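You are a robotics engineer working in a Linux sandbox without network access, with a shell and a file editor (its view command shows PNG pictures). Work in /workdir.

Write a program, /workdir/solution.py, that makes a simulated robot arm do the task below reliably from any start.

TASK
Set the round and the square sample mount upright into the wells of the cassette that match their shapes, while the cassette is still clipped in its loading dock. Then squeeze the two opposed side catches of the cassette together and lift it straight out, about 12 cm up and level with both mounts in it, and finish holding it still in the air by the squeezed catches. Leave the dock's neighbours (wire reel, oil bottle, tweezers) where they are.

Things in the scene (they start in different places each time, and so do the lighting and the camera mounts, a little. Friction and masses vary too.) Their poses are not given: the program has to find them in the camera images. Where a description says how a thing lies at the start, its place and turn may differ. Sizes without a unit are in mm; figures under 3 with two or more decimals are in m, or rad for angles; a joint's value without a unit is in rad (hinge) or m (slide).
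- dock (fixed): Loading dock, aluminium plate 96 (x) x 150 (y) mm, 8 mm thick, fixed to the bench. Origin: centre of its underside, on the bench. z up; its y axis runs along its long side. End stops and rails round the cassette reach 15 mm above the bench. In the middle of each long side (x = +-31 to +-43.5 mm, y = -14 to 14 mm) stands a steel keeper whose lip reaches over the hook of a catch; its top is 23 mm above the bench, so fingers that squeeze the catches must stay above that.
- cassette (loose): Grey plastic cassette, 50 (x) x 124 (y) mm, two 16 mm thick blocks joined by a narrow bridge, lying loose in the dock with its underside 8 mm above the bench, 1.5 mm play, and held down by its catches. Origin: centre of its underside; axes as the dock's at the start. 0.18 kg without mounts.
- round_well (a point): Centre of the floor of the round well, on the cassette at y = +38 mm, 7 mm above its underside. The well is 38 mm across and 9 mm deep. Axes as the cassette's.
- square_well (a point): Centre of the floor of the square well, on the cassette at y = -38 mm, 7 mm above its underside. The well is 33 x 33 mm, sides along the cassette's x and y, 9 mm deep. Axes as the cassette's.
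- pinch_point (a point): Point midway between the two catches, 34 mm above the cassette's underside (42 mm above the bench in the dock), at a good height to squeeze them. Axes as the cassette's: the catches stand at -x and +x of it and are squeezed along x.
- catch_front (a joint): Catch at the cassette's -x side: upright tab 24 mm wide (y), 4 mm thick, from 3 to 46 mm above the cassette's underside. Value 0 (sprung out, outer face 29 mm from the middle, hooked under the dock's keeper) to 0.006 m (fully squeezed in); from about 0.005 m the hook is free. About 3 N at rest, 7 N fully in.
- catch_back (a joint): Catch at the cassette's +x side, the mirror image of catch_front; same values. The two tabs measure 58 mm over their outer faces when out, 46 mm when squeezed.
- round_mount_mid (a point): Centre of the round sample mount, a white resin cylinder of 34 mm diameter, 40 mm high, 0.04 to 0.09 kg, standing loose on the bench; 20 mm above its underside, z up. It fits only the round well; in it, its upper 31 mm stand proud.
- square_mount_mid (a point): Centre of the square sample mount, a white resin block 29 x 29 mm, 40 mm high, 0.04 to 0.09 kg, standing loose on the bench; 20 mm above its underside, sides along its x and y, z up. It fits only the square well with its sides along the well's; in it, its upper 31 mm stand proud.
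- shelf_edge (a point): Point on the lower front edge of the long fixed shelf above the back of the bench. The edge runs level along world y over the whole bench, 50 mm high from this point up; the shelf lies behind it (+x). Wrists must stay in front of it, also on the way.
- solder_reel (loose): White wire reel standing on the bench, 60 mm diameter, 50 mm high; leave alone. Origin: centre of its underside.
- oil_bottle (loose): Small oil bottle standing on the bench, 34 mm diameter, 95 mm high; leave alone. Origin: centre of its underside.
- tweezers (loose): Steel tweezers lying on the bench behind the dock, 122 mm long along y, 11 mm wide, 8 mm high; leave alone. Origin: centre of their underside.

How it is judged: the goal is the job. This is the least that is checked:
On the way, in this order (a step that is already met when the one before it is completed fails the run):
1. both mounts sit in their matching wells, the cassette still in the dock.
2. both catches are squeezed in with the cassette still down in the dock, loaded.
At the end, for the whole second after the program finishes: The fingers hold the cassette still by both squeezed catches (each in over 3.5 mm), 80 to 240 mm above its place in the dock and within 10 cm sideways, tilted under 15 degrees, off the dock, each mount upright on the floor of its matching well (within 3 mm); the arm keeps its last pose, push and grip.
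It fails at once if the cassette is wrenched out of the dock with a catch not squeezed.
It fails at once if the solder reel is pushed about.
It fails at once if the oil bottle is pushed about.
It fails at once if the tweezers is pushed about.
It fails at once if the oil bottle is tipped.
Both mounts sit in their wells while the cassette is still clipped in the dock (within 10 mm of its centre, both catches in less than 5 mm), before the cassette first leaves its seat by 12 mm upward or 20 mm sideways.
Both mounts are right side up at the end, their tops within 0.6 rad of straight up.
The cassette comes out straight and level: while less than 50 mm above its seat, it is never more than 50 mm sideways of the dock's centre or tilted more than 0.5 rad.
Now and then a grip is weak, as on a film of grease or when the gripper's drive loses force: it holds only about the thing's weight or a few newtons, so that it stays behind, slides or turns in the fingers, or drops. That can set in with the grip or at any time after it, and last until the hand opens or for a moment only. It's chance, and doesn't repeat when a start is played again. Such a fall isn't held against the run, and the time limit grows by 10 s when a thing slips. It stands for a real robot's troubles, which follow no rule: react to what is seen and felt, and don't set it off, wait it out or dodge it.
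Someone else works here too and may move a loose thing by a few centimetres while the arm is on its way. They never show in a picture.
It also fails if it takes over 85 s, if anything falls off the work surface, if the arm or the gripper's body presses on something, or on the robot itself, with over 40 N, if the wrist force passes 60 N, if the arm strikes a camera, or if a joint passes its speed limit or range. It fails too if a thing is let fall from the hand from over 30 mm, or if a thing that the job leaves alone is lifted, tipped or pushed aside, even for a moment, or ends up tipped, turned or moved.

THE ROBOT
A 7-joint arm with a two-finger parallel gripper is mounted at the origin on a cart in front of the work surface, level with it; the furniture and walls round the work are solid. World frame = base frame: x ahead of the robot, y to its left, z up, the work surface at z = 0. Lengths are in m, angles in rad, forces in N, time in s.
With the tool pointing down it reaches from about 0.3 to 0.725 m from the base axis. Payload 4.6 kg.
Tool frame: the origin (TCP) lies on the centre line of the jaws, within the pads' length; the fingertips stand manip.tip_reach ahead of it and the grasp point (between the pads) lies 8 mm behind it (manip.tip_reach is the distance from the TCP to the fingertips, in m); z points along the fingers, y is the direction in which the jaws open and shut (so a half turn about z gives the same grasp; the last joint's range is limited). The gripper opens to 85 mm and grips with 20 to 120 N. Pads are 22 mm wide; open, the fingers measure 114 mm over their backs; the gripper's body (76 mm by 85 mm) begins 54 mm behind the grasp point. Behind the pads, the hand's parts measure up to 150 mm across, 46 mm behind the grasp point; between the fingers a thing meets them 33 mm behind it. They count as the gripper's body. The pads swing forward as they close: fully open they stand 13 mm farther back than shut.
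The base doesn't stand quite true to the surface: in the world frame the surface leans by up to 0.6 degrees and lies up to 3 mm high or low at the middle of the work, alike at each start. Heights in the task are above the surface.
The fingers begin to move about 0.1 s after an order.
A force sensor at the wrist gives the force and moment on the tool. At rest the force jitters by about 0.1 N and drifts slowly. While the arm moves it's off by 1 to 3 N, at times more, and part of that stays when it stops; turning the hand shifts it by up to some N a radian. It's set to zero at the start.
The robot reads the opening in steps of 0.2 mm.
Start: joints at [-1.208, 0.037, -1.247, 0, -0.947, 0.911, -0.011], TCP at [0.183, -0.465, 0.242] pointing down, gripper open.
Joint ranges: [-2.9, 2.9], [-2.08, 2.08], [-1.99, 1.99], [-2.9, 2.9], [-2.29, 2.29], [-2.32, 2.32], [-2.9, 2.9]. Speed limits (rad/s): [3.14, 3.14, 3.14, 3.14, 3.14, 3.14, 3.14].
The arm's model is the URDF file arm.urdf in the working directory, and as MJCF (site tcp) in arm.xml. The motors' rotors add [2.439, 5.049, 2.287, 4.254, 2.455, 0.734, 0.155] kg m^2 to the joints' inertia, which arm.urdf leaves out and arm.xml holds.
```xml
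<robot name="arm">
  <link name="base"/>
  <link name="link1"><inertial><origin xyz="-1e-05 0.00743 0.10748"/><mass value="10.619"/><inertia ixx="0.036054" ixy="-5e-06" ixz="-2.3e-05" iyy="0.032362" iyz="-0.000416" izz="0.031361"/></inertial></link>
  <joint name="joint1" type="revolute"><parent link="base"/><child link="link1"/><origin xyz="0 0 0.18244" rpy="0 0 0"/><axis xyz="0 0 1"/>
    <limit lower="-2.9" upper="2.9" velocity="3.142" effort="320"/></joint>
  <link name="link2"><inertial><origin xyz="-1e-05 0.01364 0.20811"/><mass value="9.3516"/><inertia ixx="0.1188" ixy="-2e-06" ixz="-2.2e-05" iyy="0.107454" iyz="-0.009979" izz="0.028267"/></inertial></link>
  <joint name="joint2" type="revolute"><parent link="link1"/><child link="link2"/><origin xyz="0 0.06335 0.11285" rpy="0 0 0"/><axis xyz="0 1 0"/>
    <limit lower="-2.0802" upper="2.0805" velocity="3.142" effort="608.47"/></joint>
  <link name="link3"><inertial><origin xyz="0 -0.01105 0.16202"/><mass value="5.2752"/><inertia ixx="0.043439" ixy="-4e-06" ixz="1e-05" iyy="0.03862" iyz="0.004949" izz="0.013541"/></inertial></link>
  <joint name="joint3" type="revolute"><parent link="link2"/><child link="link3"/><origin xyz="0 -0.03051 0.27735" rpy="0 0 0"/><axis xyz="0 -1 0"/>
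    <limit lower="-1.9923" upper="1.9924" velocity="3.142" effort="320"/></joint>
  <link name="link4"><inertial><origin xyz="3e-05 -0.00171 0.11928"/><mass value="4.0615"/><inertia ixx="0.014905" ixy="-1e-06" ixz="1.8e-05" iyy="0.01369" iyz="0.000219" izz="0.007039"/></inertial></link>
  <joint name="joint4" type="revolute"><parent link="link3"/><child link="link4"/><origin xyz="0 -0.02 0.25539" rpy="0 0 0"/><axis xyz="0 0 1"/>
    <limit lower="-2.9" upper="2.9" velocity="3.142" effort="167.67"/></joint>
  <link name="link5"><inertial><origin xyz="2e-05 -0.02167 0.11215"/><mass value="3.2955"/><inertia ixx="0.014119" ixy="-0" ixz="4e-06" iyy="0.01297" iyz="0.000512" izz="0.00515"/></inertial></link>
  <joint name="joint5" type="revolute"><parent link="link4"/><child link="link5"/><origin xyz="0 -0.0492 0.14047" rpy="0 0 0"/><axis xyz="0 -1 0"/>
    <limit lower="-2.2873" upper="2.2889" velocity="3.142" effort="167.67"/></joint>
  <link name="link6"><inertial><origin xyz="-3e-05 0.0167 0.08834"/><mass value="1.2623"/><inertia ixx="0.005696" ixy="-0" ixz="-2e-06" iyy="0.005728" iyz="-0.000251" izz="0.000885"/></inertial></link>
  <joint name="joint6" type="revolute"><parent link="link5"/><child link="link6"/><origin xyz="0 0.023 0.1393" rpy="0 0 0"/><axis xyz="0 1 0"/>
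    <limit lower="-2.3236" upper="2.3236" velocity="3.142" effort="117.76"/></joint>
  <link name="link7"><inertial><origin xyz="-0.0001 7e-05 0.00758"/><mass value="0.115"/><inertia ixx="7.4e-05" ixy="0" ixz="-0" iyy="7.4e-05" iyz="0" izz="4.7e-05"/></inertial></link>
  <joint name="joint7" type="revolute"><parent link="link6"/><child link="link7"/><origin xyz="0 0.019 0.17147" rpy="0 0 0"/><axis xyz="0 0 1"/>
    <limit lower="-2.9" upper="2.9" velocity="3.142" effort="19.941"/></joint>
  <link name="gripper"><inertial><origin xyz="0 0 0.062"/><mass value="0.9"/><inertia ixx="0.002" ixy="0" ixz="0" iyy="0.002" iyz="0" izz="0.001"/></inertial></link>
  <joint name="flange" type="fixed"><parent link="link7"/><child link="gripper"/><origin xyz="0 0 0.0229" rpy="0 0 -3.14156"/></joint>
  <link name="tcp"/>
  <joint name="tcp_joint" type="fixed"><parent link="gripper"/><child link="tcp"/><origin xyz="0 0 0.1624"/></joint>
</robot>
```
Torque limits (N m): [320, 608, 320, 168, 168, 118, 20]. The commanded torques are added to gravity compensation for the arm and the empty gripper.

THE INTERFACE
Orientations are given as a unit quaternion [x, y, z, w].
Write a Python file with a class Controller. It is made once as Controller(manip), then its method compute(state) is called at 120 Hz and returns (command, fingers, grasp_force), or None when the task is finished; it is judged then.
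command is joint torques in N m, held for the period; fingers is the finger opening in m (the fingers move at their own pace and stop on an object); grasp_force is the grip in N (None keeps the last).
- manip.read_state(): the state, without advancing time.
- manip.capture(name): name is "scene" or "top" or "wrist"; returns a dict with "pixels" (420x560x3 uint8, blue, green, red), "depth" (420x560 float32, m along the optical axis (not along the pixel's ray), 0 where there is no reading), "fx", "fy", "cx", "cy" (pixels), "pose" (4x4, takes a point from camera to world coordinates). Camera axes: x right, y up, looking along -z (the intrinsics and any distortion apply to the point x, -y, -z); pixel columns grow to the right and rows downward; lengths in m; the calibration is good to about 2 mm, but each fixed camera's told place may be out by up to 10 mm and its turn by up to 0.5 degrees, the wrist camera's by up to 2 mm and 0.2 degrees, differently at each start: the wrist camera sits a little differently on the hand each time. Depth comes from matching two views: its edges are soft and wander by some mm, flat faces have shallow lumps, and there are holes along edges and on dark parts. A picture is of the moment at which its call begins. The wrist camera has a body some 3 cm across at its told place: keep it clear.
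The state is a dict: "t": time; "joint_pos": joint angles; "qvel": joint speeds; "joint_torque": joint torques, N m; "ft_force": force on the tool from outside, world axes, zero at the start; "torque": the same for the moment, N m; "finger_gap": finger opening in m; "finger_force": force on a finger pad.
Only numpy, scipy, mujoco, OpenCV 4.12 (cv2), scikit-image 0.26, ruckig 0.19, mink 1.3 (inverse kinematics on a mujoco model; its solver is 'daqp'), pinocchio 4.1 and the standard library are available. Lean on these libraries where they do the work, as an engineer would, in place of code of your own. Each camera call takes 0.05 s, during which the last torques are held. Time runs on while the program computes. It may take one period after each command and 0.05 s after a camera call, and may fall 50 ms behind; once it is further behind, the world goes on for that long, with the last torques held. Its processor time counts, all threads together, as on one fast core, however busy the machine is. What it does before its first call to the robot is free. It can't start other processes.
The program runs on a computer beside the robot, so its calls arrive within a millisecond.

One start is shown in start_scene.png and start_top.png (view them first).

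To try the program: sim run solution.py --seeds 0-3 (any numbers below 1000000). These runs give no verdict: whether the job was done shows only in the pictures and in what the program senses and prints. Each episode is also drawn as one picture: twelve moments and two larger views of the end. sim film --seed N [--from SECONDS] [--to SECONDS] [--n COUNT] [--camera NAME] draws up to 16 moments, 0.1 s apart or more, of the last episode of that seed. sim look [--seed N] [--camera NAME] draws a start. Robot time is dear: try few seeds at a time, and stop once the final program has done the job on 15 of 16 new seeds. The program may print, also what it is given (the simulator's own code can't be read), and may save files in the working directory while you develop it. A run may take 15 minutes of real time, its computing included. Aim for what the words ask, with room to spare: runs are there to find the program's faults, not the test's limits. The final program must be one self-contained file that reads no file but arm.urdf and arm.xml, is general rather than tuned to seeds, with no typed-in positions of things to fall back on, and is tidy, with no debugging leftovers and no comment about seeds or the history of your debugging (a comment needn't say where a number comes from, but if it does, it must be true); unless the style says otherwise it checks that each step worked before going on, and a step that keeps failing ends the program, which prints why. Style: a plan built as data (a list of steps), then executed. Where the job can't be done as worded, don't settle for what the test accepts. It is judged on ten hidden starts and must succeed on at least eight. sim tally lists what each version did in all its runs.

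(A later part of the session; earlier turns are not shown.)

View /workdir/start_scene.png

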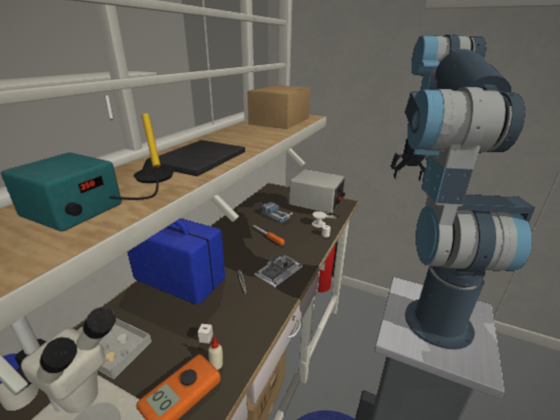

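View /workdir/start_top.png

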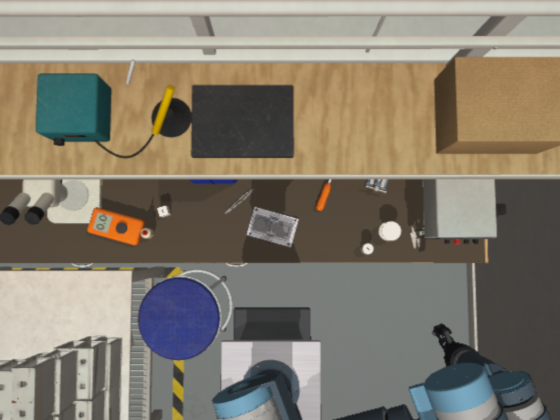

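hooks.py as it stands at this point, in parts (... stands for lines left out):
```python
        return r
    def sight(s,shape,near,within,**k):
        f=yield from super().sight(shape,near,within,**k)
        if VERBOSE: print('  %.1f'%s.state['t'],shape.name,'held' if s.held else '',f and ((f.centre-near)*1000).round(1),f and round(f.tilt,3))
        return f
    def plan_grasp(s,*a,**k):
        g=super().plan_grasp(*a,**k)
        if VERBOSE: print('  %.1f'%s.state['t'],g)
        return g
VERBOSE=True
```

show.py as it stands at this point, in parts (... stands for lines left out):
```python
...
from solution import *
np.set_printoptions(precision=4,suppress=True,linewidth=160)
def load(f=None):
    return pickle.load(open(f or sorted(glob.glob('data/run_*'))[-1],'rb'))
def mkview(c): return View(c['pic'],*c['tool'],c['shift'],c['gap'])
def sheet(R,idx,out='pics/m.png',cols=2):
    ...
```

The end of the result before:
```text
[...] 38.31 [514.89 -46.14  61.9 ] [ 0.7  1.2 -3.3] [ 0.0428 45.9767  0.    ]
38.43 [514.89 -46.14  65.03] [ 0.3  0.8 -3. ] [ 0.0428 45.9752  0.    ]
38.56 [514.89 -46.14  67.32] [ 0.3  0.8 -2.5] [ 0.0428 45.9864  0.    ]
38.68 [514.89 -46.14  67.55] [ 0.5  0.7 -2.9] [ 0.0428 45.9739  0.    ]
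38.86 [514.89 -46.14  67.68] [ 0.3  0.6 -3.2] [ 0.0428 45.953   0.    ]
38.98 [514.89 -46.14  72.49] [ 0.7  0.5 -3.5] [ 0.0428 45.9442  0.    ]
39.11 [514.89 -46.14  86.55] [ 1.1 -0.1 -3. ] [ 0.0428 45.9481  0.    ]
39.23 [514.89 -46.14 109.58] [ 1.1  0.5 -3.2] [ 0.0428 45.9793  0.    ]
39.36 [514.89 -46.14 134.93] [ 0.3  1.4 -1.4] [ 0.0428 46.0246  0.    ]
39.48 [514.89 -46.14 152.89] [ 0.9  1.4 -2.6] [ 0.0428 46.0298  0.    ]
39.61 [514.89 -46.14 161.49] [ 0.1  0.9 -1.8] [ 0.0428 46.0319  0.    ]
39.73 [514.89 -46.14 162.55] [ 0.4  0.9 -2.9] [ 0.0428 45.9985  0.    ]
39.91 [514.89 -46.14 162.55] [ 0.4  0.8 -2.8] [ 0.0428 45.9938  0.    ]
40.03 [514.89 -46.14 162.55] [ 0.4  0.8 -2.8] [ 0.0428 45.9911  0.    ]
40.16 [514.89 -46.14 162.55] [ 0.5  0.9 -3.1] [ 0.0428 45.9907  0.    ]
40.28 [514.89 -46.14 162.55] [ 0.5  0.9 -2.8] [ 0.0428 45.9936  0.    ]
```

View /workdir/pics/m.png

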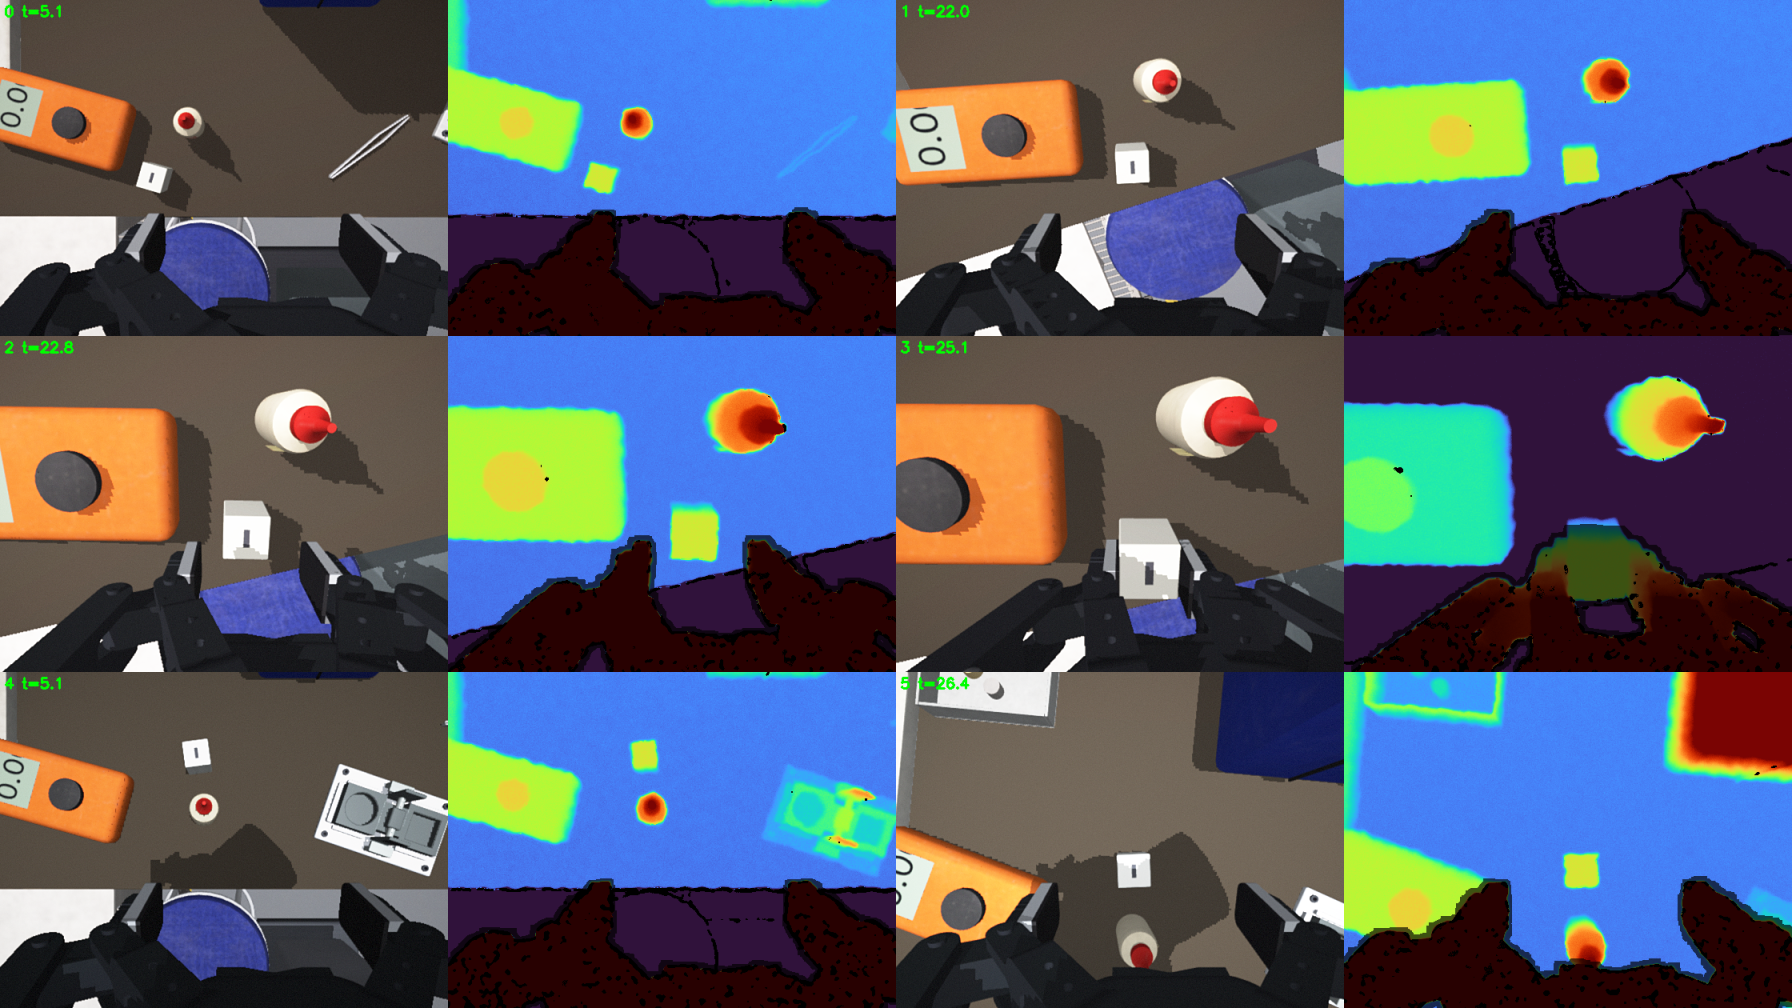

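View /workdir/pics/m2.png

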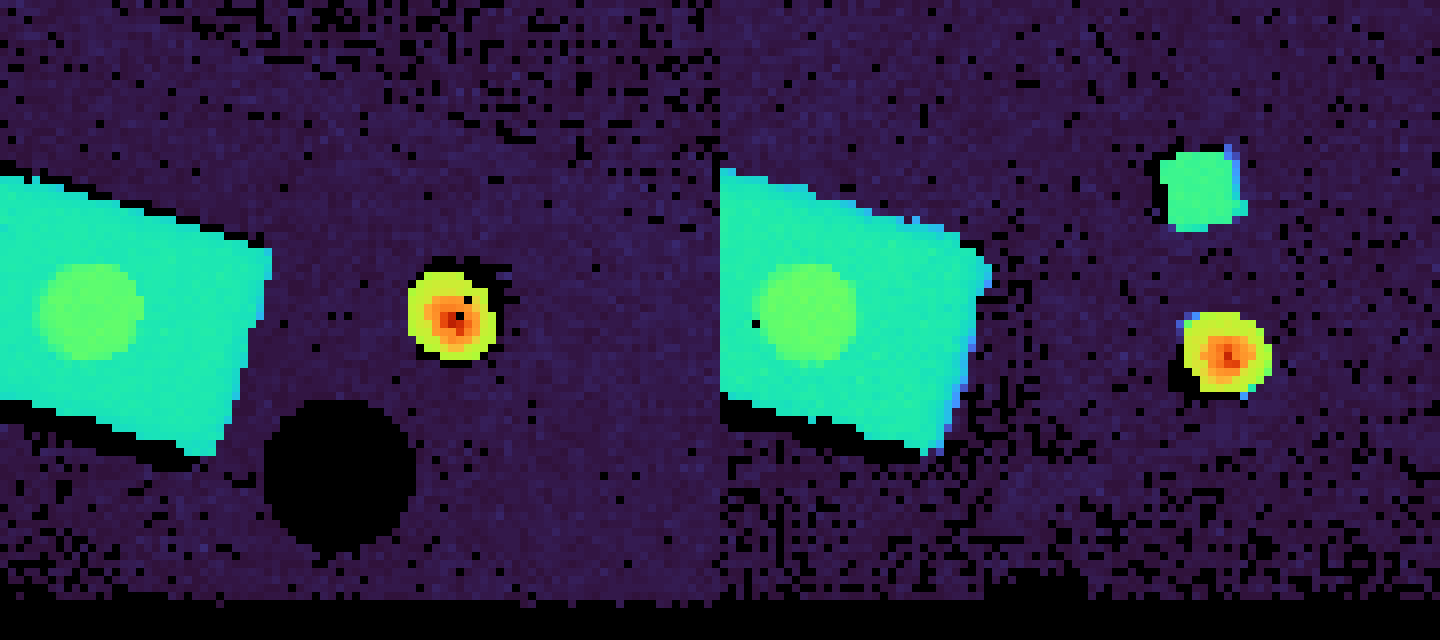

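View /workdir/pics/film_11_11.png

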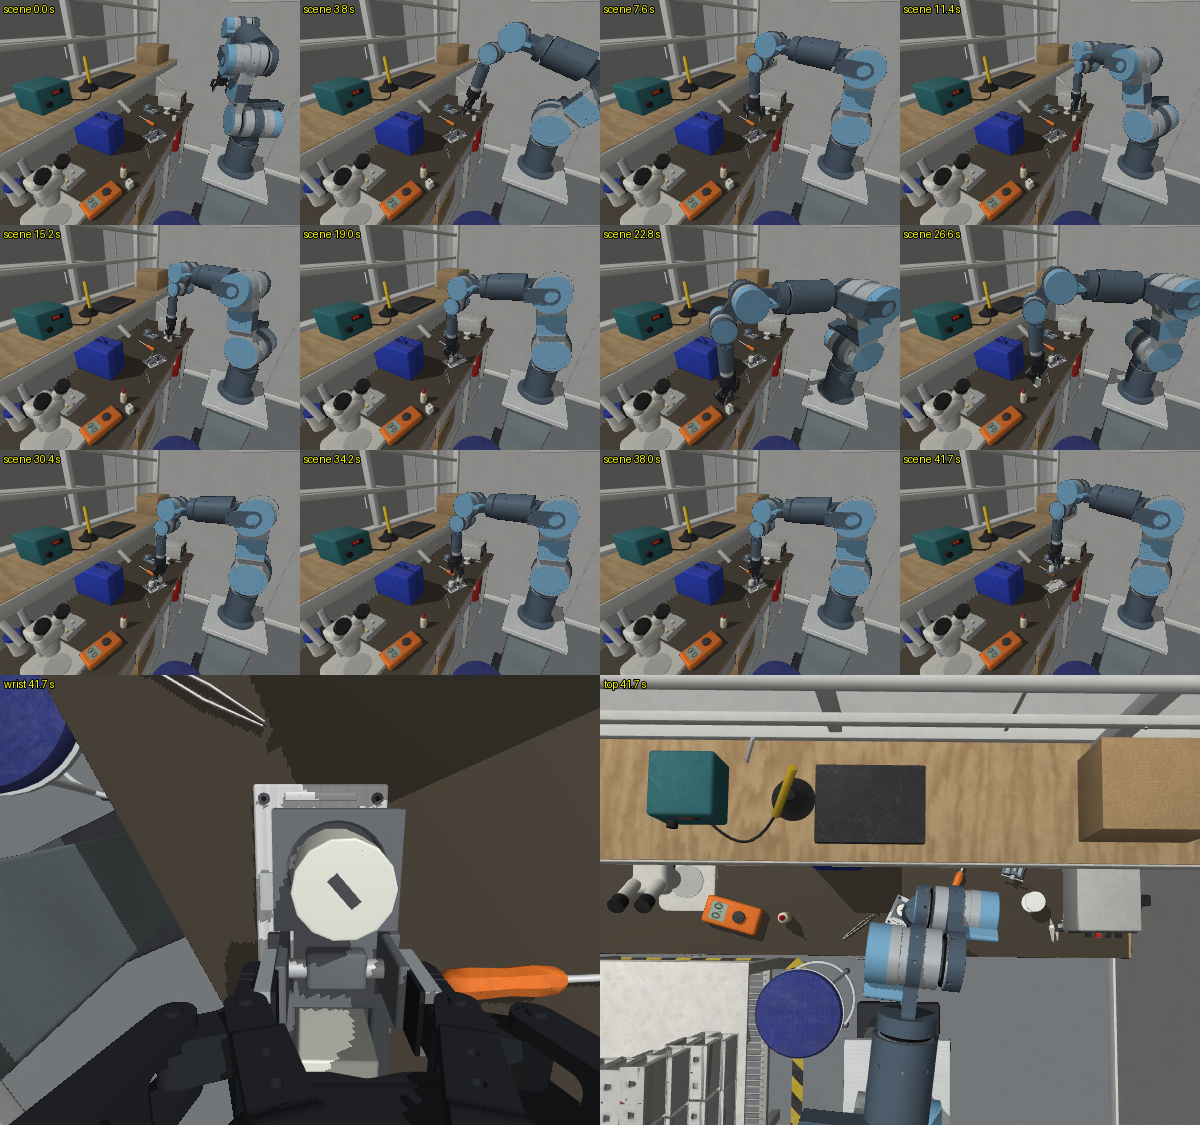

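```bash
cd /workdir; cp solution.py v1.py; python - <<'E'
from ed import *
rep("SHELF_MARGIN = 0.014","SHELF_MARGIN = 0.012\nFINGER_ROOM = 0.014             # opening beyond a mount's width when coming and going")
rep("TAB_TOP = 0.046\n","")
rep("MOUNT_GRIP = 35.0","STAND_UP_LEAN = np.pi / 4\nMOUNT_GRIP = 35.0")
rep("UNCLIP = Pace(0.025, 0.2, 0.3, 13.0)","UNCLIP = Pace(0.025, 0.2, 0.3, 12.0)\nRETREAT = Pace(0.25, 0.8, 1.0, 35.0)")
rep("Pace(0.25, 0.8, 1.0, 35.0))","RETREAT)")
rep("    return np.vstack([finger, finger * [1, -1, 1], face(0.038, -0.043, 0.043, -0.062), camera])",
"""    body = face(0.038, -0.043, 0.043, -0.062)
    flanks = [body[abs(body[:, 0]) > 0.037] - [0, 0, back] for back in (0.012, 0.024, 0.04, 0.06, 0.08)]
    return np.vstack([finger, finger * [1, -1, 1], body, *flanks, camera])""")
rep('''    """The pose with these angles that puts a tool-frame point at a world point."""
    pose = np.array([0, 0, 0, yaw, pitch, roll], float)
    pose[:3] = point - rotation_of(pose) @ point_in_tool
    return pose
''','''    """The pose (or poses) with these angles that puts a tool-frame point at a world point."""
    angles = np.stack(np.broadcast_arrays(yaw, pitch, roll), -1).astype(float)
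    pose = np.concatenate([np.zeros_like(angles), angles], -1)
    pose[..., :3] = point - (rotation_of(pose) @ np.asarray(point_in_tool)[..., None])[..., 0]
    return pose


def to_tool(pose, point):
    return (point - pose[:3]) @ rotation_of(pose)


def grid(*axes):
    """Every combination of the values on the axes, as one array per axis."""
    return [values.ravel() for values in np.meshgrid(*axes)]
''')
rep("def raised(",'''def direction(yaw):
    return np.stack([np.cos(yaw), np.sin(yaw), np.zeros_like(yaw)], -1)


def raised(''')
# View
rep('''        self.position, self.rotation = position, rotation
''','''        self.picture, self.position, self.rotation = picture, position, rotation
        self.offset = rotation @ camera_shift
''')
rep('"depth": patched}, rotation @ camera_shift)','"depth": patched}, self.offset)')
rep('''

class Bench:''','''
    def brightness_at(self, points):
        picture = self.picture
        x, y, z = ((points - self.offset - picture["pose"][:3, 3]) @ picture["pose"][:3, :3]).T
        return map_coordinates(picture["pixels"][..., 1].astype(np.float32),
                               [picture["cy"] + picture["fy"] * y / z, picture["cx"] - picture["fx"] * x / z],
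                               order=1, mode="nearest")


class Bench:''')
rep("from scipy.optimize","from scipy.ndimage import map_coordinates\nfrom scipy.optimize")
rep("saturation, self.brightness = cv2.split(cv2.cvtColor(cv2.blur(picture[\"pixels\"], (2, 2)),\n                                                                cv2.COLOR_BGR2HSV))","saturation, value = cv2.split(cv2.cvtColor(cv2.blur(picture[\"pixels\"], (2, 2)), cv2.COLOR_BGR2HSV))")
rep("self.brightness > 65","value > 65")
# Bench
rep('''        self.heights = np.zeros(self.SIZE, np.float32)
''','''        self.heights = np.zeros(self.SIZE, np.float32)
        self.seen = np.zeros(self.SIZE, bool)
''')
rep('''        self.heights[self.cells(points[flat])] = 0
''','''        level_cells = self.cells(points[flat])
        self.heights[level_cells], self.seen[level_cells] = 0, True
''')
between('        tall = np.where(','        if without is not None','''        tip = np.where(self.heights > 0.078, self.heights + 0.008, 0).astype(np.float32)
        neck = np.float32(0.060) * (self.heights > 0.068)
        heights = np.maximum.reduce([self.heights, self.widen(tip, self.CELL), self.widen(neck, 0.009)])
''')
between('    def headroom','@dataclass\nclass Face','''    def headroom(self, heights, points, margins):
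        """For each sideways margin, the least height of each set of points over the obstacles."""
        height, cells = self.height(points), self.cells(points)
        return np.array([(height - self.widen(heights, margin)[cells]).min(-1) for margin in margins])

    def clearance(self, heights, points):
        """The widest margin, up to 18 mm, that each set of points keeps when coming down; < 0 if none."""
        margins = np.arange(7) * self.CELL
        kept = self.headroom(heights, points, margins) > np.minimum(margins, 0.006)[:, None] / 2
        return self.CELL * (kept.sum(0) - 1)

    def free_spots(self, without):
        """Points on the bench well away from its edge and from everything on it."""
        seen = cv2.morphologyEx(self.seen.view(np.uint8), cv2.MORPH_CLOSE, np.ones((5, 5), np.uint8))
        free = seen & (self.obstacles(without) < 0.004)
        room = cv2.distanceTransform(free, cv2.DIST_L2, 3)[::7, ::7] * self.CELL
        spots = self.centres()[::7, ::7][room > 0.7 * min(room.max(), 0.08)]
        return np.c_[spots, self.level(spots)]


''')
rep('''    """The upward face of a mount."""''','''    """The upward face of a mount. For one on its side, yaw is the direction of its axis."""''')
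between('        short, long = sorted','    return faces','''        surroundings = view.points[window][view.valid[window]]
        if centre[2] - np.percentile(surroundings[:, 2], 5) < 0.018:
            continue
        short, long = sorted(cv2.minAreaRect(outline)[1])
        spokes = flat[:, 0] + 1j * flat[:, 1]
        if 0.024 < short and long < 0.038 and long - short < 0.006 and bench.height(centre) > 0.034:
            corners = -np.sum(spokes ** 4) / np.sum(abs(spokes) ** 4)
            shape = SQUARE if abs(corners) > 0.18 else ROUND
            faces.append(Face(shape, centre, normal, np.angle(corners) / 4, True))
        elif 0.035 < long < 0.044 and 0.012 < short < 0.033:
            shape = SQUARE if short > 0.025 else ROUND
            if bench.height(centre) > shape.width - 0.005:
                faces.append(Face(shape, centre, normal, np.angle(np.sum(spokes ** 2)) / 2, False))
''')
rep('''        return np.arccos(self.normal[2])
''','''        return np.arccos(self.normal[2])

    @property
    def middle(self):
        """Centre of the mount's body."""
        return self.centre - UP * (MOUNT_HEIGHT if self.standing else self.shape.width) / 2
''')
rep('''@dataclass
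class Cassette:
    origin: np.ndarray
    yaw: float

    def point(self, y, z):
        return self.origin + rot_z(self.yaw) @ [0, y, z]
''','''def end_is_marked(view, face, yaw):
    """Whether this end of a lying mount shows the dark sample that is set into a mount's top."""
    def brightness(radii):
        radius, angle = grid(radii, np.arange(24) * np.pi / 12)
        spokes = np.outer(np.cos(angle), direction(yaw + np.pi / 2)) + np.outer(np.sin(angle), UP)
        return view.brightness_at(face.middle + direction(yaw) * MOUNT_HEIGHT / 2 + radius[:, None] * spokes)

    return brightness(np.arange(5) * 0.001).min() < 0.8 * np.percentile(brightness([0.010]), 25)


@dataclass
class Cassette:
    origin: np.ndarray
    yaw: float
    dip: float = 0.0            # about its own x axis; zero in the dock

    def point(self, y, z):
        return self.origin + Rotation.from_euler("ZX", [self.yaw, self.dip]).apply([0, y, z])
''')
rep('''def inside_box(''','''def cassette_under(round_face, square_face):
    """The cassette's pose if these two mounts stand as they do in its wells, else None."""
    span = round_face.centre - square_face.centre
    length = np.linalg.norm(span)
    if abs(length - (ROUND.well_y - SQUARE.well_y)) > 0.005 or not all(
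            face.standing and abs(face.normal @ span) < 0.06 * length for face in (round_face, square_face)):
        return None
    cassette = Cassette(np.zeros(3), np.arctan2(-span[0], span[1]), np.arcsin(span[2] / length))
    cassette.origin = square_face.centre + span / 2 - cassette.point(0, WELL_FLOOR + MOUNT_HEIGHT)
    return cassette


def inside_box(''')
rep('''    grid = np.stack(np.indices''','''    offsets = np.stack(np.indices''')
rep("np.moveaxis(grid @","np.moveaxis(offsets @")
between('@dataclass\nclass Grasp','class Controller:','''@dataclass(frozen=True)
class Held:
    """A mount that moves with the hand, between the fingers or standing in the gripped cassette."""
    shape: Shape
    top: np.ndarray             # centre of its top, in the tool frame
    pitch: float                # the hand's pitch at which it is upright
    gaps: tuple                 # range of the finger gap while the grip is sound
    home: np.ndarray            # the pose at which it was gripped

    def outline(self):
        """Points round its two ends, in the tool frame."""
        side = np.linspace(-0.017, 0.017, 4)
        level = rotation_of(np.array([0, 0, 0, 0, self.pitch, 0]))
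        return self.top + np.array(list(product(side, side, [0, -MOUNT_HEIGHT]))) @ level


@dataclass(frozen=True)
class Step:
    name: str
    action: Callable
    arguments: tuple = ()
    skip_if: Callable = lambda job: False
    tries: int = 4


def mount_steps(shape):
    def loaded(job):
        return shape in job.loaded

    def upright(job):
        return loaded(job) or job.mounts[shape].standing

    return [Step(f"locate {shape.name}", Controller.locate, (shape,), skip_if=loaded),
            Step(f"stand up {shape.name}", Controller.stand_up, (shape,), skip_if=upright),
            Step(f"pick {shape.name}", Controller.pick, (shape,), skip_if=loaded, tries=5),
            Step(f"seat {shape.name}", Controller.seat, (shape,), skip_if=loaded)]


def build_plan():
    return [Step("find shelf", Controller.find_shelf),
            Step("survey bench", Controller.survey, (ROUND, SQUARE)),
            Step("measure cassette", Controller.measure_cassette),
            *mount_steps(ROUND),
            *mount_steps(SQUARE),
            Step("check load", Controller.check_load),
            Step("squeeze catches", Controller.squeeze),
            Step("lift cassette", Controller.lift)]


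''')
rep("        self.pinch = None\n","        self.loaded = set()\n        self.unclipped = False\n")
rep("        self.bench = None\n","        self.bench = None\n        self.overview = []\n")
rep('''                yield from step.action(self, *step.arguments)
''','''                if not step.skip_if(self):
                    yield from step.action(self, *step.arguments)
''')
rep("self.held_outline()","self.held.outline()")
rep("to_world(poses, outline), 0.015).min())","to_world(poses, outline), [0.015]).min())")
rep('''    def rise(self''','''    def best_pose(self, poses, costs, gap, without=None):
        """Index of the cheapest pose that clears the shelf and the things on the bench, or None."""
        usable = np.flatnonzero(feasible(poses, self.shelf_x))
        usable = usable[np.argsort(costs[usable])][:400]
        if len(usable) == 0:
            return None
        clearance = self.bench.clearance(self.bench.obstacles(without), to_world(poses[usable], hand_outline(gap)))
        if clearance.max() < 0:
            return None
        return usable[np.argmin(np.where(clearance < 0, np.inf, costs[usable] - 14 * np.sqrt(abs(clearance))))]

    def rise(self''')
between("    def survey(self)","    def measure_cassette",'''    def survey(self, *shapes):
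        """Map the bench from three views and find these mounts in them."""
        self.opening = FULLY_OPEN
        self.overview = []
        for y in np.array([0.3, 0, -0.3]) * np.copysign(1, self.arm.pose[1]):
            yield from self.go(pose_placing(CAMERA_IN_TOOL, [self.shelf_x - 0.16, y, 0.37], 0, CAMERA_TILT))
            self.overview.append((yield from self.look()))
        self.bench = self.bench or Bench(self.overview)
        sightings = []
        for view in self.overview:
            yield
            sightings += [(not face.standing, abs(face.centre[1] - view.position[1]), face)
                          for face in find_faces(view, self.bench)]
        sightings.sort(key=lambda sighting: sighting[:2])
        for shape in shapes:
            found = [face for _, _, face in sightings if face.shape is shape]
            if not found:
                raise StepFailed(f"the {shape.name} is nowhere to be seen")
            self.mounts[shape] = found[0]

''')
rep('''        self.camera_shift = np.zeros(3)
        cassette = find''','''        cassette = find''')
rep('''np.sign(self.mounts[ROUND].centre[1] - cassette.origin[1])''','''np.copysign(1, self.mounts[ROUND].centre[1] - cassette.origin[1])''')
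rep("cassette.origin + rot_z(yaw) @ [0.022, 0, 0]","cassette.origin + 0.022 * direction(yaw)")
rep('''fits[0].yaw + twist / 2)
''','''fits[0].yaw + twist / 2)
        for view in self.overview:
            view.points += view.rotation @ self.camera_shift
        self.bench = Bench(self.overview)
''')
between("    def sight(self",None,'''    def sight(self, shape, near, within):
        """Look for a mount near a point; returns its face, or None."""
        view = yield from self.look()
        faces = [face for face in find_faces(view, self.bench)
                 if face.shape is shape and np.linalg.norm(face.centre - near) < within]
        return min(faces, key=lambda face: (not face.standing, np.linalg.norm(face.centre - near)), default=None)

    # ------------------------------------------------------------ holding things

    def holding(self):
        return self.held.gaps[0] < self.gap < self.held.gaps[1]

    def grip_lost(self):
        return not self.holding()

    def inspect_held(self):
        """Measure the held mount again; returns how far it has slipped, or inf if it is lost."""
        held = self.held
        face = yield from self.sight(held.shape, to_world(self.arm.pose, held.top), 0.03)
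        if face is None or not face.standing:
            return np.inf
        position, rotation = self.arm.tool(self.state["joint_pos"])
        top, normal = (face.centre - position) @ rotation * [1, 0, 1], face.normal @ rotation
        turn = np.arctan2(normal[0], -normal[2]) - held.pitch
        if abs(turn) < 0.04:
            turn = 0.0
        self.held = replace(held, top=top, pitch=held.pitch + turn)
        return np.linalg.norm(top - held.top) + 0.03 * abs(turn) if self.holding() else np.inf

    def take(self, face, grasp, top, pitch):
        """Check from close by that the mount is still there, then come down and grip it."""
        shape, again = face.shape, f"locate {face.shape.name}"
        self.opening = shape.width + FINGER_ROOM
        yield from self.go(raised(grasp, 0.045))
        if abs(grasp[4]) < STAND_UP_LEAN:
            close = yield from self.sight(shape, face.centre, 0.005)
            if close is None:
                raise StepFailed(f"the {shape.name} has moved", again)
            grasp = grasp + np.r_[close.centre - face.centre, 0, 0, 0]
        if not (yield from self.move(grasp, APPROACH)):
            yield from self.rise(0.04)
            raise StepFailed(f"the fingers met something beside the {shape.name}", again)
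        yield from self.close_fingers(shape.width, MOUNT_GRIP, 0.03)
        self.held = Held(shape, top, pitch, (shape.width - 0.005, shape.width + 0.003), grasp)
        if not self.holding():
            yield from self.let_go()
            raise StepFailed(f"the fingers did not close on the {shape.name}", again)
        self.bench.heights[self.bench.around(face.centre)] = 0

    def let_go(self):
        """Open the fingers a little and draw the hand up off the mount."""
        held, self.held = self.held, None
        self.mounts[held.shape].centre = to_world(self.arm.pose, held.top)
        yield from self.open_fingers(max(self.gap, held.shape.width) + FINGER_ROOM)
        yield from self.rise(0.07)

    def set_down(self, pose):
        """Carry the mount to this pose, lower it until it touches, and let go. False if it was lost."""
        for _ in range(3):
            nearby = np.linalg.norm(self.arm.pose - pose) < 0.02
            if nearby or self.grip_lost() or (yield from self.travel(raised(pose, 0.018), CARRY, self.grip_lost)):
                break
            yield from self.rise(0.02)
        kept = self.holding()
        if kept:
            yield from self.move(raised(pose, -0.003), TOUCH)
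        yield from self.let_go()
        return kept

    # ------------------------------------------------------------ mounts

    def seating_pose(self, held):
        """The handiest pose that stands the held mount in its well, or None."""
        poses = pose_placing(held.top, self.cassette.seat(held.shape),
                             wrap(self.cassette.yaw + np.arange(4) * np.pi / 2), held.pitch)
        return min(poses[feasible(poses, self.shelf_x)], default=None,
                   key=lambda pose: abs(pose[3] - self.arm.pose[3]))

    def plan_grasp(self, face):
        """Choose yaw, lean and depth of a grasp from above, or None if there is no room for one."""
        shape = face.shape
        if not face.standing:
            yaws, depths = wrap(face.yaw + np.array([0, np.pi])), [shape.width / 2 + 0.006]
        elif shape is SQUARE:
            yaws, depths = wrap(face.yaw + np.arange(4) * np.pi / 2), [0.018, 0.013]
        else:
            yaws, depths = np.radians(np.arange(-135, 136, 15)), [0.018, 0.013]
        yaw, pitch, depth = grid(yaws, np.radians(np.arange(0, 29, 1.5 if len(yaws) <= 4 else 3)), depths)
        sink = depth - PAD_HALF_WIDTH * np.sin(pitch) / 2
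        top = np.c_[sink * np.tan(pitch) / 2, 0 * sink, fingertip_z(shape.width) - sink / np.cos(pitch)]
        poses = pose_placing(top, face.centre, yaw, pitch)
        seatable = np.any([feasible(pose_placing(top, self.cassette.seat(shape), wrap(turn), pitch), self.shelf_x)
                           for turn in self.cassette.yaw + np.arange(4) * np.pi / 2], axis=0)
        costs = pitch + 0.08 * (abs(yaw - self.arm.pose[3]) + abs(yaw)) + 60 * (depths[0] - depth)
        best = self.best_pose(poses[seatable], costs[seatable], shape.width + FINGER_ROOM, face.centre)
        return None if best is None else poses[seatable][best]

    def locate(self, shape):
        """Look down on the mount where it was last seen; failing that, search the bench."""
        self.opening = FULLY_OPEN
        for _ in range(2):
            place = self.mounts[shape].centre.copy()
            place[2] = self.bench.level(place) + MOUNT_HEIGHT
            yield from self.go(self.pose_above(place + [0.02, 0, 0], 0.235, 0.0))
            face = yield from self.sight(shape, place, 0.15)
            if face is not None:
                self.mounts[shape] = face
                if self.seated(face):
                    self.loaded.add(shape)
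                return
            yield from self.survey(shape)
        raise StepFailed(f"the {shape.name} cannot be made out from close by")

    def pick(self, shape):
        face, again = self.mounts[shape], f"locate {shape.name}"
        grasp = self.plan_grasp(face)
        if grasp is None:
            raise StepFailed(f"there is no room to grasp the {shape.name}", again)
        yield from self.take(face, grasp, to_tool(grasp, face.centre), grasp[4])
        yield from self.move(raised(self.held.home, 0.012), APPROACH, stop_if=self.grip_lost)
        askew = 0.05 * face.tilt
        if (yield from self.inspect_held()) > 0.003 + askew:
            yield from self.set_down(self.held.home)
            raise StepFailed(f"the {shape.name} did not come up firmly", again)

    def seat(self, shape):
        """Carry the mount over its well, measure it in the hand, and lower it until it touches."""
        again = f"locate {shape.name}"
        goal = self.seating_pose(self.held)
        for nudge in (0.0, 0.002, -0.002, 0.004, -0.004):
            if goal is None:
                break
            arrived = yield from self.travel(raised(goal, 0.032), CARRY, self.grip_lost)
            if (yield from self.inspect_held()) == np.inf:
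                break
            goal = self.seating_pose(self.held)
            if goal is None or not arrived:
                continue
            goal[:3] += nudge * direction(goal[3])
            if (yield from self.move(raised(goal, 0.012), APPROACH, stop_if=self.grip_lost)):
                yield from self.wait(0.1)
                yield from self.move(raised(goal, -0.003), TOUCH, stop_if=self.grip_lost)
            if self.arm.pose[2] - goal[2] < 0.004 or self.grip_lost():
                yield from self.let_go()
                face = yield from self.sight(shape, self.cassette.seat(shape), 0.02)
                if face is None or not self.seated(face):
                    raise StepFailed(f"the {shape.name} is not sitting in its well", again)
                self.mounts[shape] = face
                self.loaded.add(shape)
                return
            yield from self.move(raised(goal, 0.032), RETREAT)
        kept = yield from self.set_down(self.held.home)
        raise StepFailed(f"the {shape.name} " + ("would not go into its well" if kept else "fell"), again)

    def seated(self, face):
        error = face.centre - self.cassette.seat(face.shape)
        return face.standing and np.hypot(*error[:2]) < 0.006 and abs(error[2]) < 0.003 and face.tilt < 0.08

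    # ------------------------------------------------------------ a mount that has toppled

    def find_top_end(self, face):
        """Look at one end of a lying mount; returns the yaw toward its top, or None if out of sight."""
        end, turn = grid([face.yaw, face.yaw + np.pi], [0, np.pi])
        poses = pose_placing(CAMERA_IN_TOOL, face.middle + 0.16 * direction(end) + 0.25 * UP,
                             wrap(end + turn), np.where(turn, 0.5, -0.2))
        best = self.best_pose(poses, abs(poses[:, 3] - self.arm.pose[3]), FULLY_OPEN)
        if best is None:
            return None
        yield from self.go(poses[best])
        view = yield from self.look()
        return end[best] + (0 if end_is_marked(view, face, end[best]) else np.pi)

    def slanted_grasps(self, shape, middle, top_yaw, turn):
        """Grasps of a lying mount with the hand leaning over its top; turn is 0 or pi."""
        return pose_placing([0, 0, fingertip_z(shape.width) - 0.002], middle + 0.004 * direction(top_yaw),
                            wrap(top_yaw + turn), np.where(turn, STAND_UP_LEAN, -STAND_UP_LEAN))

    def lay_along_bench(self, face):
        """Move a lying mount to an open spot, with its axis along the bench."""
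        shape, again = face.shape, f"locate {face.shape.name}"
        grasp = self.plan_grasp(face)
        spots = self.bench.free_spots(face.centre) + UP * shape.width / 2
        obstacles, outline = self.bench.obstacles(face.centre), hand_outline(shape.width + FINGER_ROOM)
        room = np.full(len(spots), np.inf)
        for top_yaw in (np.pi / 2, -np.pi / 2):
            leaning = self.slanted_grasps(shape, spots, top_yaw, np.full(len(spots), np.pi))
            room = np.minimum(room, np.where(feasible(leaning, self.shelf_x),
                                             self.bench.clearance(obstacles, to_world(leaning, outline)), -1))
        if grasp is None or not (room >= 0).any():
            raise StepFailed(f"there is no room to move the lying {shape.name}", again)
        spot = spots[np.argmax(np.where(room < 0, -1, room - 0.02 * np.linalg.norm(spots - face.centre, axis=1)))]
        middle = to_tool(grasp, face.middle)
        poses = pose_placing(middle, spot, np.array([np.pi / 2, -np.pi / 2]), grasp[4])
        best = self.best_pose(poses, abs(poses[:, 3] - grasp[3]), shape.width + FINGER_ROOM, face.centre)
        if best is None:
            raise StepFailed(f"there is no room to put down the lying {shape.name}", again)
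        yield from self.take(face, grasp, to_tool(grasp, face.centre), grasp[4])
        if not (yield from self.set_down(poses[best])):
            raise StepFailed(f"the {shape.name} fell", again)

    def stand_up(self, shape):
        """Grip a lying mount leaning one way and put it down upright leaning the other way."""
        again, gap = f"locate {shape.name}", shape.width + FINGER_ROOM
        for moved in (False, True):
            face = self.mounts[shape]
            top_yaw = (yield from self.find_top_end(face)) if face.tilt < 0.15 or shape is ROUND else None
            if top_yaw is not None:
                grasps = self.slanted_grasps(shape, face.middle, top_yaw, np.array([0, np.pi]))
                best = self.best_pose(grasps, abs(grasps[:, 3] - self.arm.pose[3]), gap, face.centre)
                if best is not None:
                    break
            if moved:
                raise StepFailed(f"there is no room to stand the {shape.name} up", again)
            yield from self.lay_along_bench(face)
            yield from self.locate(shape)
            if self.mounts[shape].standing:
                return
        grasp = grasps[best]
        top = to_tool(grasp, face.middle + direction(top_yaw) * MOUNT_HEIGHT / 2)
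        spots = self.bench.free_spots(face.centre)
        index, yaw = grid(np.arange(len(spots)), np.radians(np.arange(-120, 121, 30)))
        poses = pose_placing(top, spots[index] + MOUNT_HEIGHT * UP, yaw, -grasp[4])
        costs = 3 * np.linalg.norm(spots[index] - face.centre, axis=1) + 0.2 * abs(yaw - grasp[3])
        best = self.best_pose(poses, costs, gap, face.centre)
        if best is None:
            raise StepFailed(f"there is no room to stand the {shape.name} up", again)
        yield from self.take(face, grasp, top, -grasp[4])
        yield from self.set_down(poses[best])
        yield from self.locate(shape)
        if not self.mounts[shape].standing:
            raise StepFailed(f"the {shape.name} did not stay upright")

    # ------------------------------------------------------------ cassette

    def plan_pinch(self):
        """Jaws across the catches, leaning as little as the shelf allows."""
        side, pitch, roll = grid([-1, 1], np.radians([0, 4, 8]), np.radians(np.arange(7)))
        yaw = wrap(self.cassette.yaw, np.pi) + side * np.pi / 2
        pinch = self.cassette.point(0, PINCH_TIP_HEIGHT + 0.012) + np.outer(PAD_HALF_WIDTH * np.sin(pitch), UP)
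        poses = pose_placing([0, 0, fingertip_z(CATCH_SPAN) - 0.012], pinch, yaw, pitch, -side * roll)
        costs = pitch + 4 * roll + 0.01 * abs(yaw - self.arm.pose[3])
        usable = feasible(poses, self.shelf_x)
        if not usable.any():
            raise StepFailed("the cassette is too far under the shelf")
        return poses[np.argmin(np.where(usable, costs, np.inf))]

    def check_load(self):
        """See both mounts in their wells. Once unclipped, the cassette may be out of its seat."""
        self.opening = FULLY_OPEN
        yaw = self.plan_pinch()[3]
        yield from self.go(self.pose_above(self.cassette.origin + 0.045 * direction(yaw), 0.27, yaw))
        view = yield from self.look()
        faces = {face.shape: face for face in sorted(find_faces(view, self.bench), key=lambda f: f.standing)}
        self.mounts.update(faces)
        self.loaded = {shape for shape, face in faces.items() if self.seated(face)}
        if self.unclipped and len(faces) == 2 and len(self.loaded) < 2:
            moved = cassette_under(faces[ROUND], faces[SQUARE])
            if moved is not None:
                self.cassette, self.loaded = moved, set(faces)
        for shape in (ROUND, SQUARE):
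            if shape not in self.loaded:
                raise StepFailed(f"the {shape.name} is not in its well", f"locate {shape.name}")

    def squeeze(self):
        pinch = self.plan_pinch()
        self.opening = CATCH_SPAN + 0.016
        yield from self.go(raised(pinch, 0.05))
        if not (yield from self.move(pinch, APPROACH)):
            yield from self.rise(0.05)
            raise StepFailed("the fingers met something beside the catches", "check load")
        yield from self.close_fingers(CATCH_SPAN, CASSETTE_GRIP, 0.018)
        self.unclipped = True
        home = self.arm.pose.copy()
        witness = max(self.mounts.values(), key=lambda face: face.centre @ direction(home[3]))
        self.held = Held(witness.shape, to_tool(home, witness.centre) * [1, 0, 1], home[4],
                         (SQUEEZED_GAP - 0.008, SQUEEZED_GAP + 0.0005), home)
        if (yield from self.inspect_held()) > 0.005 + 0.03 * abs(self.cassette.dip):
            why = "the cassette shifted" if self.holding() else f"the finger gap is {self.gap * 1000:.1f} mm"
            yield from self.release_cassette()
            raise StepFailed(f"the catches are not squeezed properly: {why}", "check load")

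    def lift(self):
        """Lift in stages, checking by the mount under the camera that the cassette keeps its place."""
        home = self.held.home
        rest = to_world(home, self.held.top)
        for height, pace in ((0.008, UNCLIP), (0.022, UNCLIP), (LIFT_HEIGHT, CARRY)):
            goal = raised(home, height)
            level = np.r_[goal[:4], self.held.pitch, goal[5]]
            if height == LIFT_HEIGHT and feasible(level, self.shelf_x):
                goal = level
            firm = ((yield from self.move(goal, pace, stop_if=self.grip_lost))
                    and (yield from self.inspect_held()) < 0.0025)
            if not firm:
                break
        if firm:
            yield from self.wait(0.3)
            if (yield from self.inspect_held()) < 0.0012:
                return
        yield from self.put_cassette_back(rest)
        raise StepFailed("the cassette did not come up firmly", "check load")

    def put_cassette_back(self, rest):
        """Lower the cassette, allowing for its slip, until it touches."""
        yield from self.inspect_held()
        held = self.held
        goal = pose_placing(held.top, rest, held.home[3], held.pitch, held.home[5])
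        if not feasible(goal, self.shelf_x):
            goal = held.home.copy()
        goal[2] = max(goal[2], held.home[2])

        def gone():
            return self.gap < held.gaps[0]

        if not gone() and self.arm.pose[2] > goal[2] + 0.025:
            yield from self.move(raised(goal, 0.025), CARRY, stop_if=gone)
        if not gone():
            yield from self.move(goal, replace(UNCLIP, force_limit=8.0), stop_if=gone)
        yield from self.release_cassette()

    def release_cassette(self):
        self.held = None
        yield from self.open_fingers(CATCH_SPAN + 0.016)
        yield from self.rise(0.04)
''')
rep("def look(self, update_map=True)","def look(self)")
rep("if self.bench and update_map:","if self.bench and not self.held:")
rep("from dataclasses import dataclass","from dataclasses import dataclass, replace")
rep('''    """Tool-frame points for each of a stack of poses."""
    return points @ rotation_of(poses).swapaxes(-1, -2) + poses[..., None, :3]''','''    """Tool-frame points in the world, for one pose or for each of a stack of poses."""
    return points @ rotation_of(poses).swapaxes(-1, -2) + (poses[:, None, :3] if poses.ndim > 1 else poses[:3])''')
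save()
h=open('hooks.py').read()
h=h.replace("print('  %.1f'%s.state['t'],g)","print('  %.1f'%s.state['t'],'grasp',g,g is not None and s.bench.clearance(s.bench.obstacles(a[0].centre),to_world(g[None],hand_outline(a[0].shape.width+FINGER_ROOM))))")
h=h.replace("f and round(f.tilt,3))","f and round(f.tilt,3),f and ('' if f.standing else 'LYING %.2f'%f.yaw))")
open('hooks.py','w').write(h)
E
python - <<'E'
from show import *
import solution
# every face reported in all recorded views
for f in sorted(glob.glob('data/run_*')):
    R=load(f); V=[mkview(c) for c in R['caps'][2:]]; b=Bench(V[:3]); print(f)
    print(' | '.join(','.join('%s%s(%.0f,%.0f,%.0f)'%(x.shape.name[0],'' if x.standing else 'LYING',*(x.centre*1000)) for x in find_faces(v,b)) for v in V[:18]))
E
```

```text
data/run_17992226266.pkl
r(552,-232,41) | s(499,194,39) | s(499,193,39) | rLYING(550,-13,35) |  | r(554,-233,42) | r(554,-233,42) | r(554,-234,43) | r(536,20,88) | r(536,21,56) | s(500,192,40)
data/run_17992227865.pkl
r(552,-232,41) | s(499,194,39) | s(499,193,39) |  | rLYING(555,-14,35) | r(554,-233,42) | r(554,-233,42) | r(554,-234,54) | r(536,21,88) | r(536,21,56) | s(501,192,40) | s(501,192,41) |  | r(536,21,57) | r(536,21,56),s(566,-49,57) | s(566,-49,56),r(535,21,56)
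data/run_17992228019.pkl
r(454,-259,43) |  | s(489,309,42) |  |  | r(457,-259,44) | r(456,-258,44) | r(456,-259,55) | r(556,105,90) | r(556,105,58) | s(491,310,42) | s(491,310,42) |  | r(555,104,59) | r(556,105,59),s(524,35,58) | rLYING(539,71,37),r(555,104,58) | s(524,36,58),r(555,104,58) | s(523,36,58)
data/run_1799222884_607.pkl
r(454,-259,43) |  | s(489,309,42) |  |  | r(457,-259,44) | r(456,-258,44) | r(456,-259,55) | r(556,105,90) | r(556,105,58) | s(491,311,42) | s(491,310,42) |  | r(555,104,59) | r(556,105,59),s(524,36,58) | s(523,36,58),r(555,104,58) | s(523,36,66) | s(523,36,83)
data/run_1799222911_315.pkl
r(489,-235,43) |  | s(558,330,42) |  |  | r(490,-235,43) | r(490,-235,44) | r(490,-235,49) | r(490,-234,43) | r(490,-234,44) | r(490,-235,55) | r(499,138,90) | r(499,138,58) | s(559,331,42)
data/run_1799222923_62.pkl
r(467,-316,44) |  | s(449,381,41) |  |  | r(470,-314,44) | r(470,-315,43) | r(469,-314,55) | r(531,-11,91) | r(531,-11,58) | s(453,383,42) | s(452,383,41) |  | r(530,-12,58) | rLYING(516,-46,37),r(531,-12,58),s(499,-80,58) | r(530,-11,58),s(499,-79,58) | r(530,-11,66) | r(530,-11,83)
```

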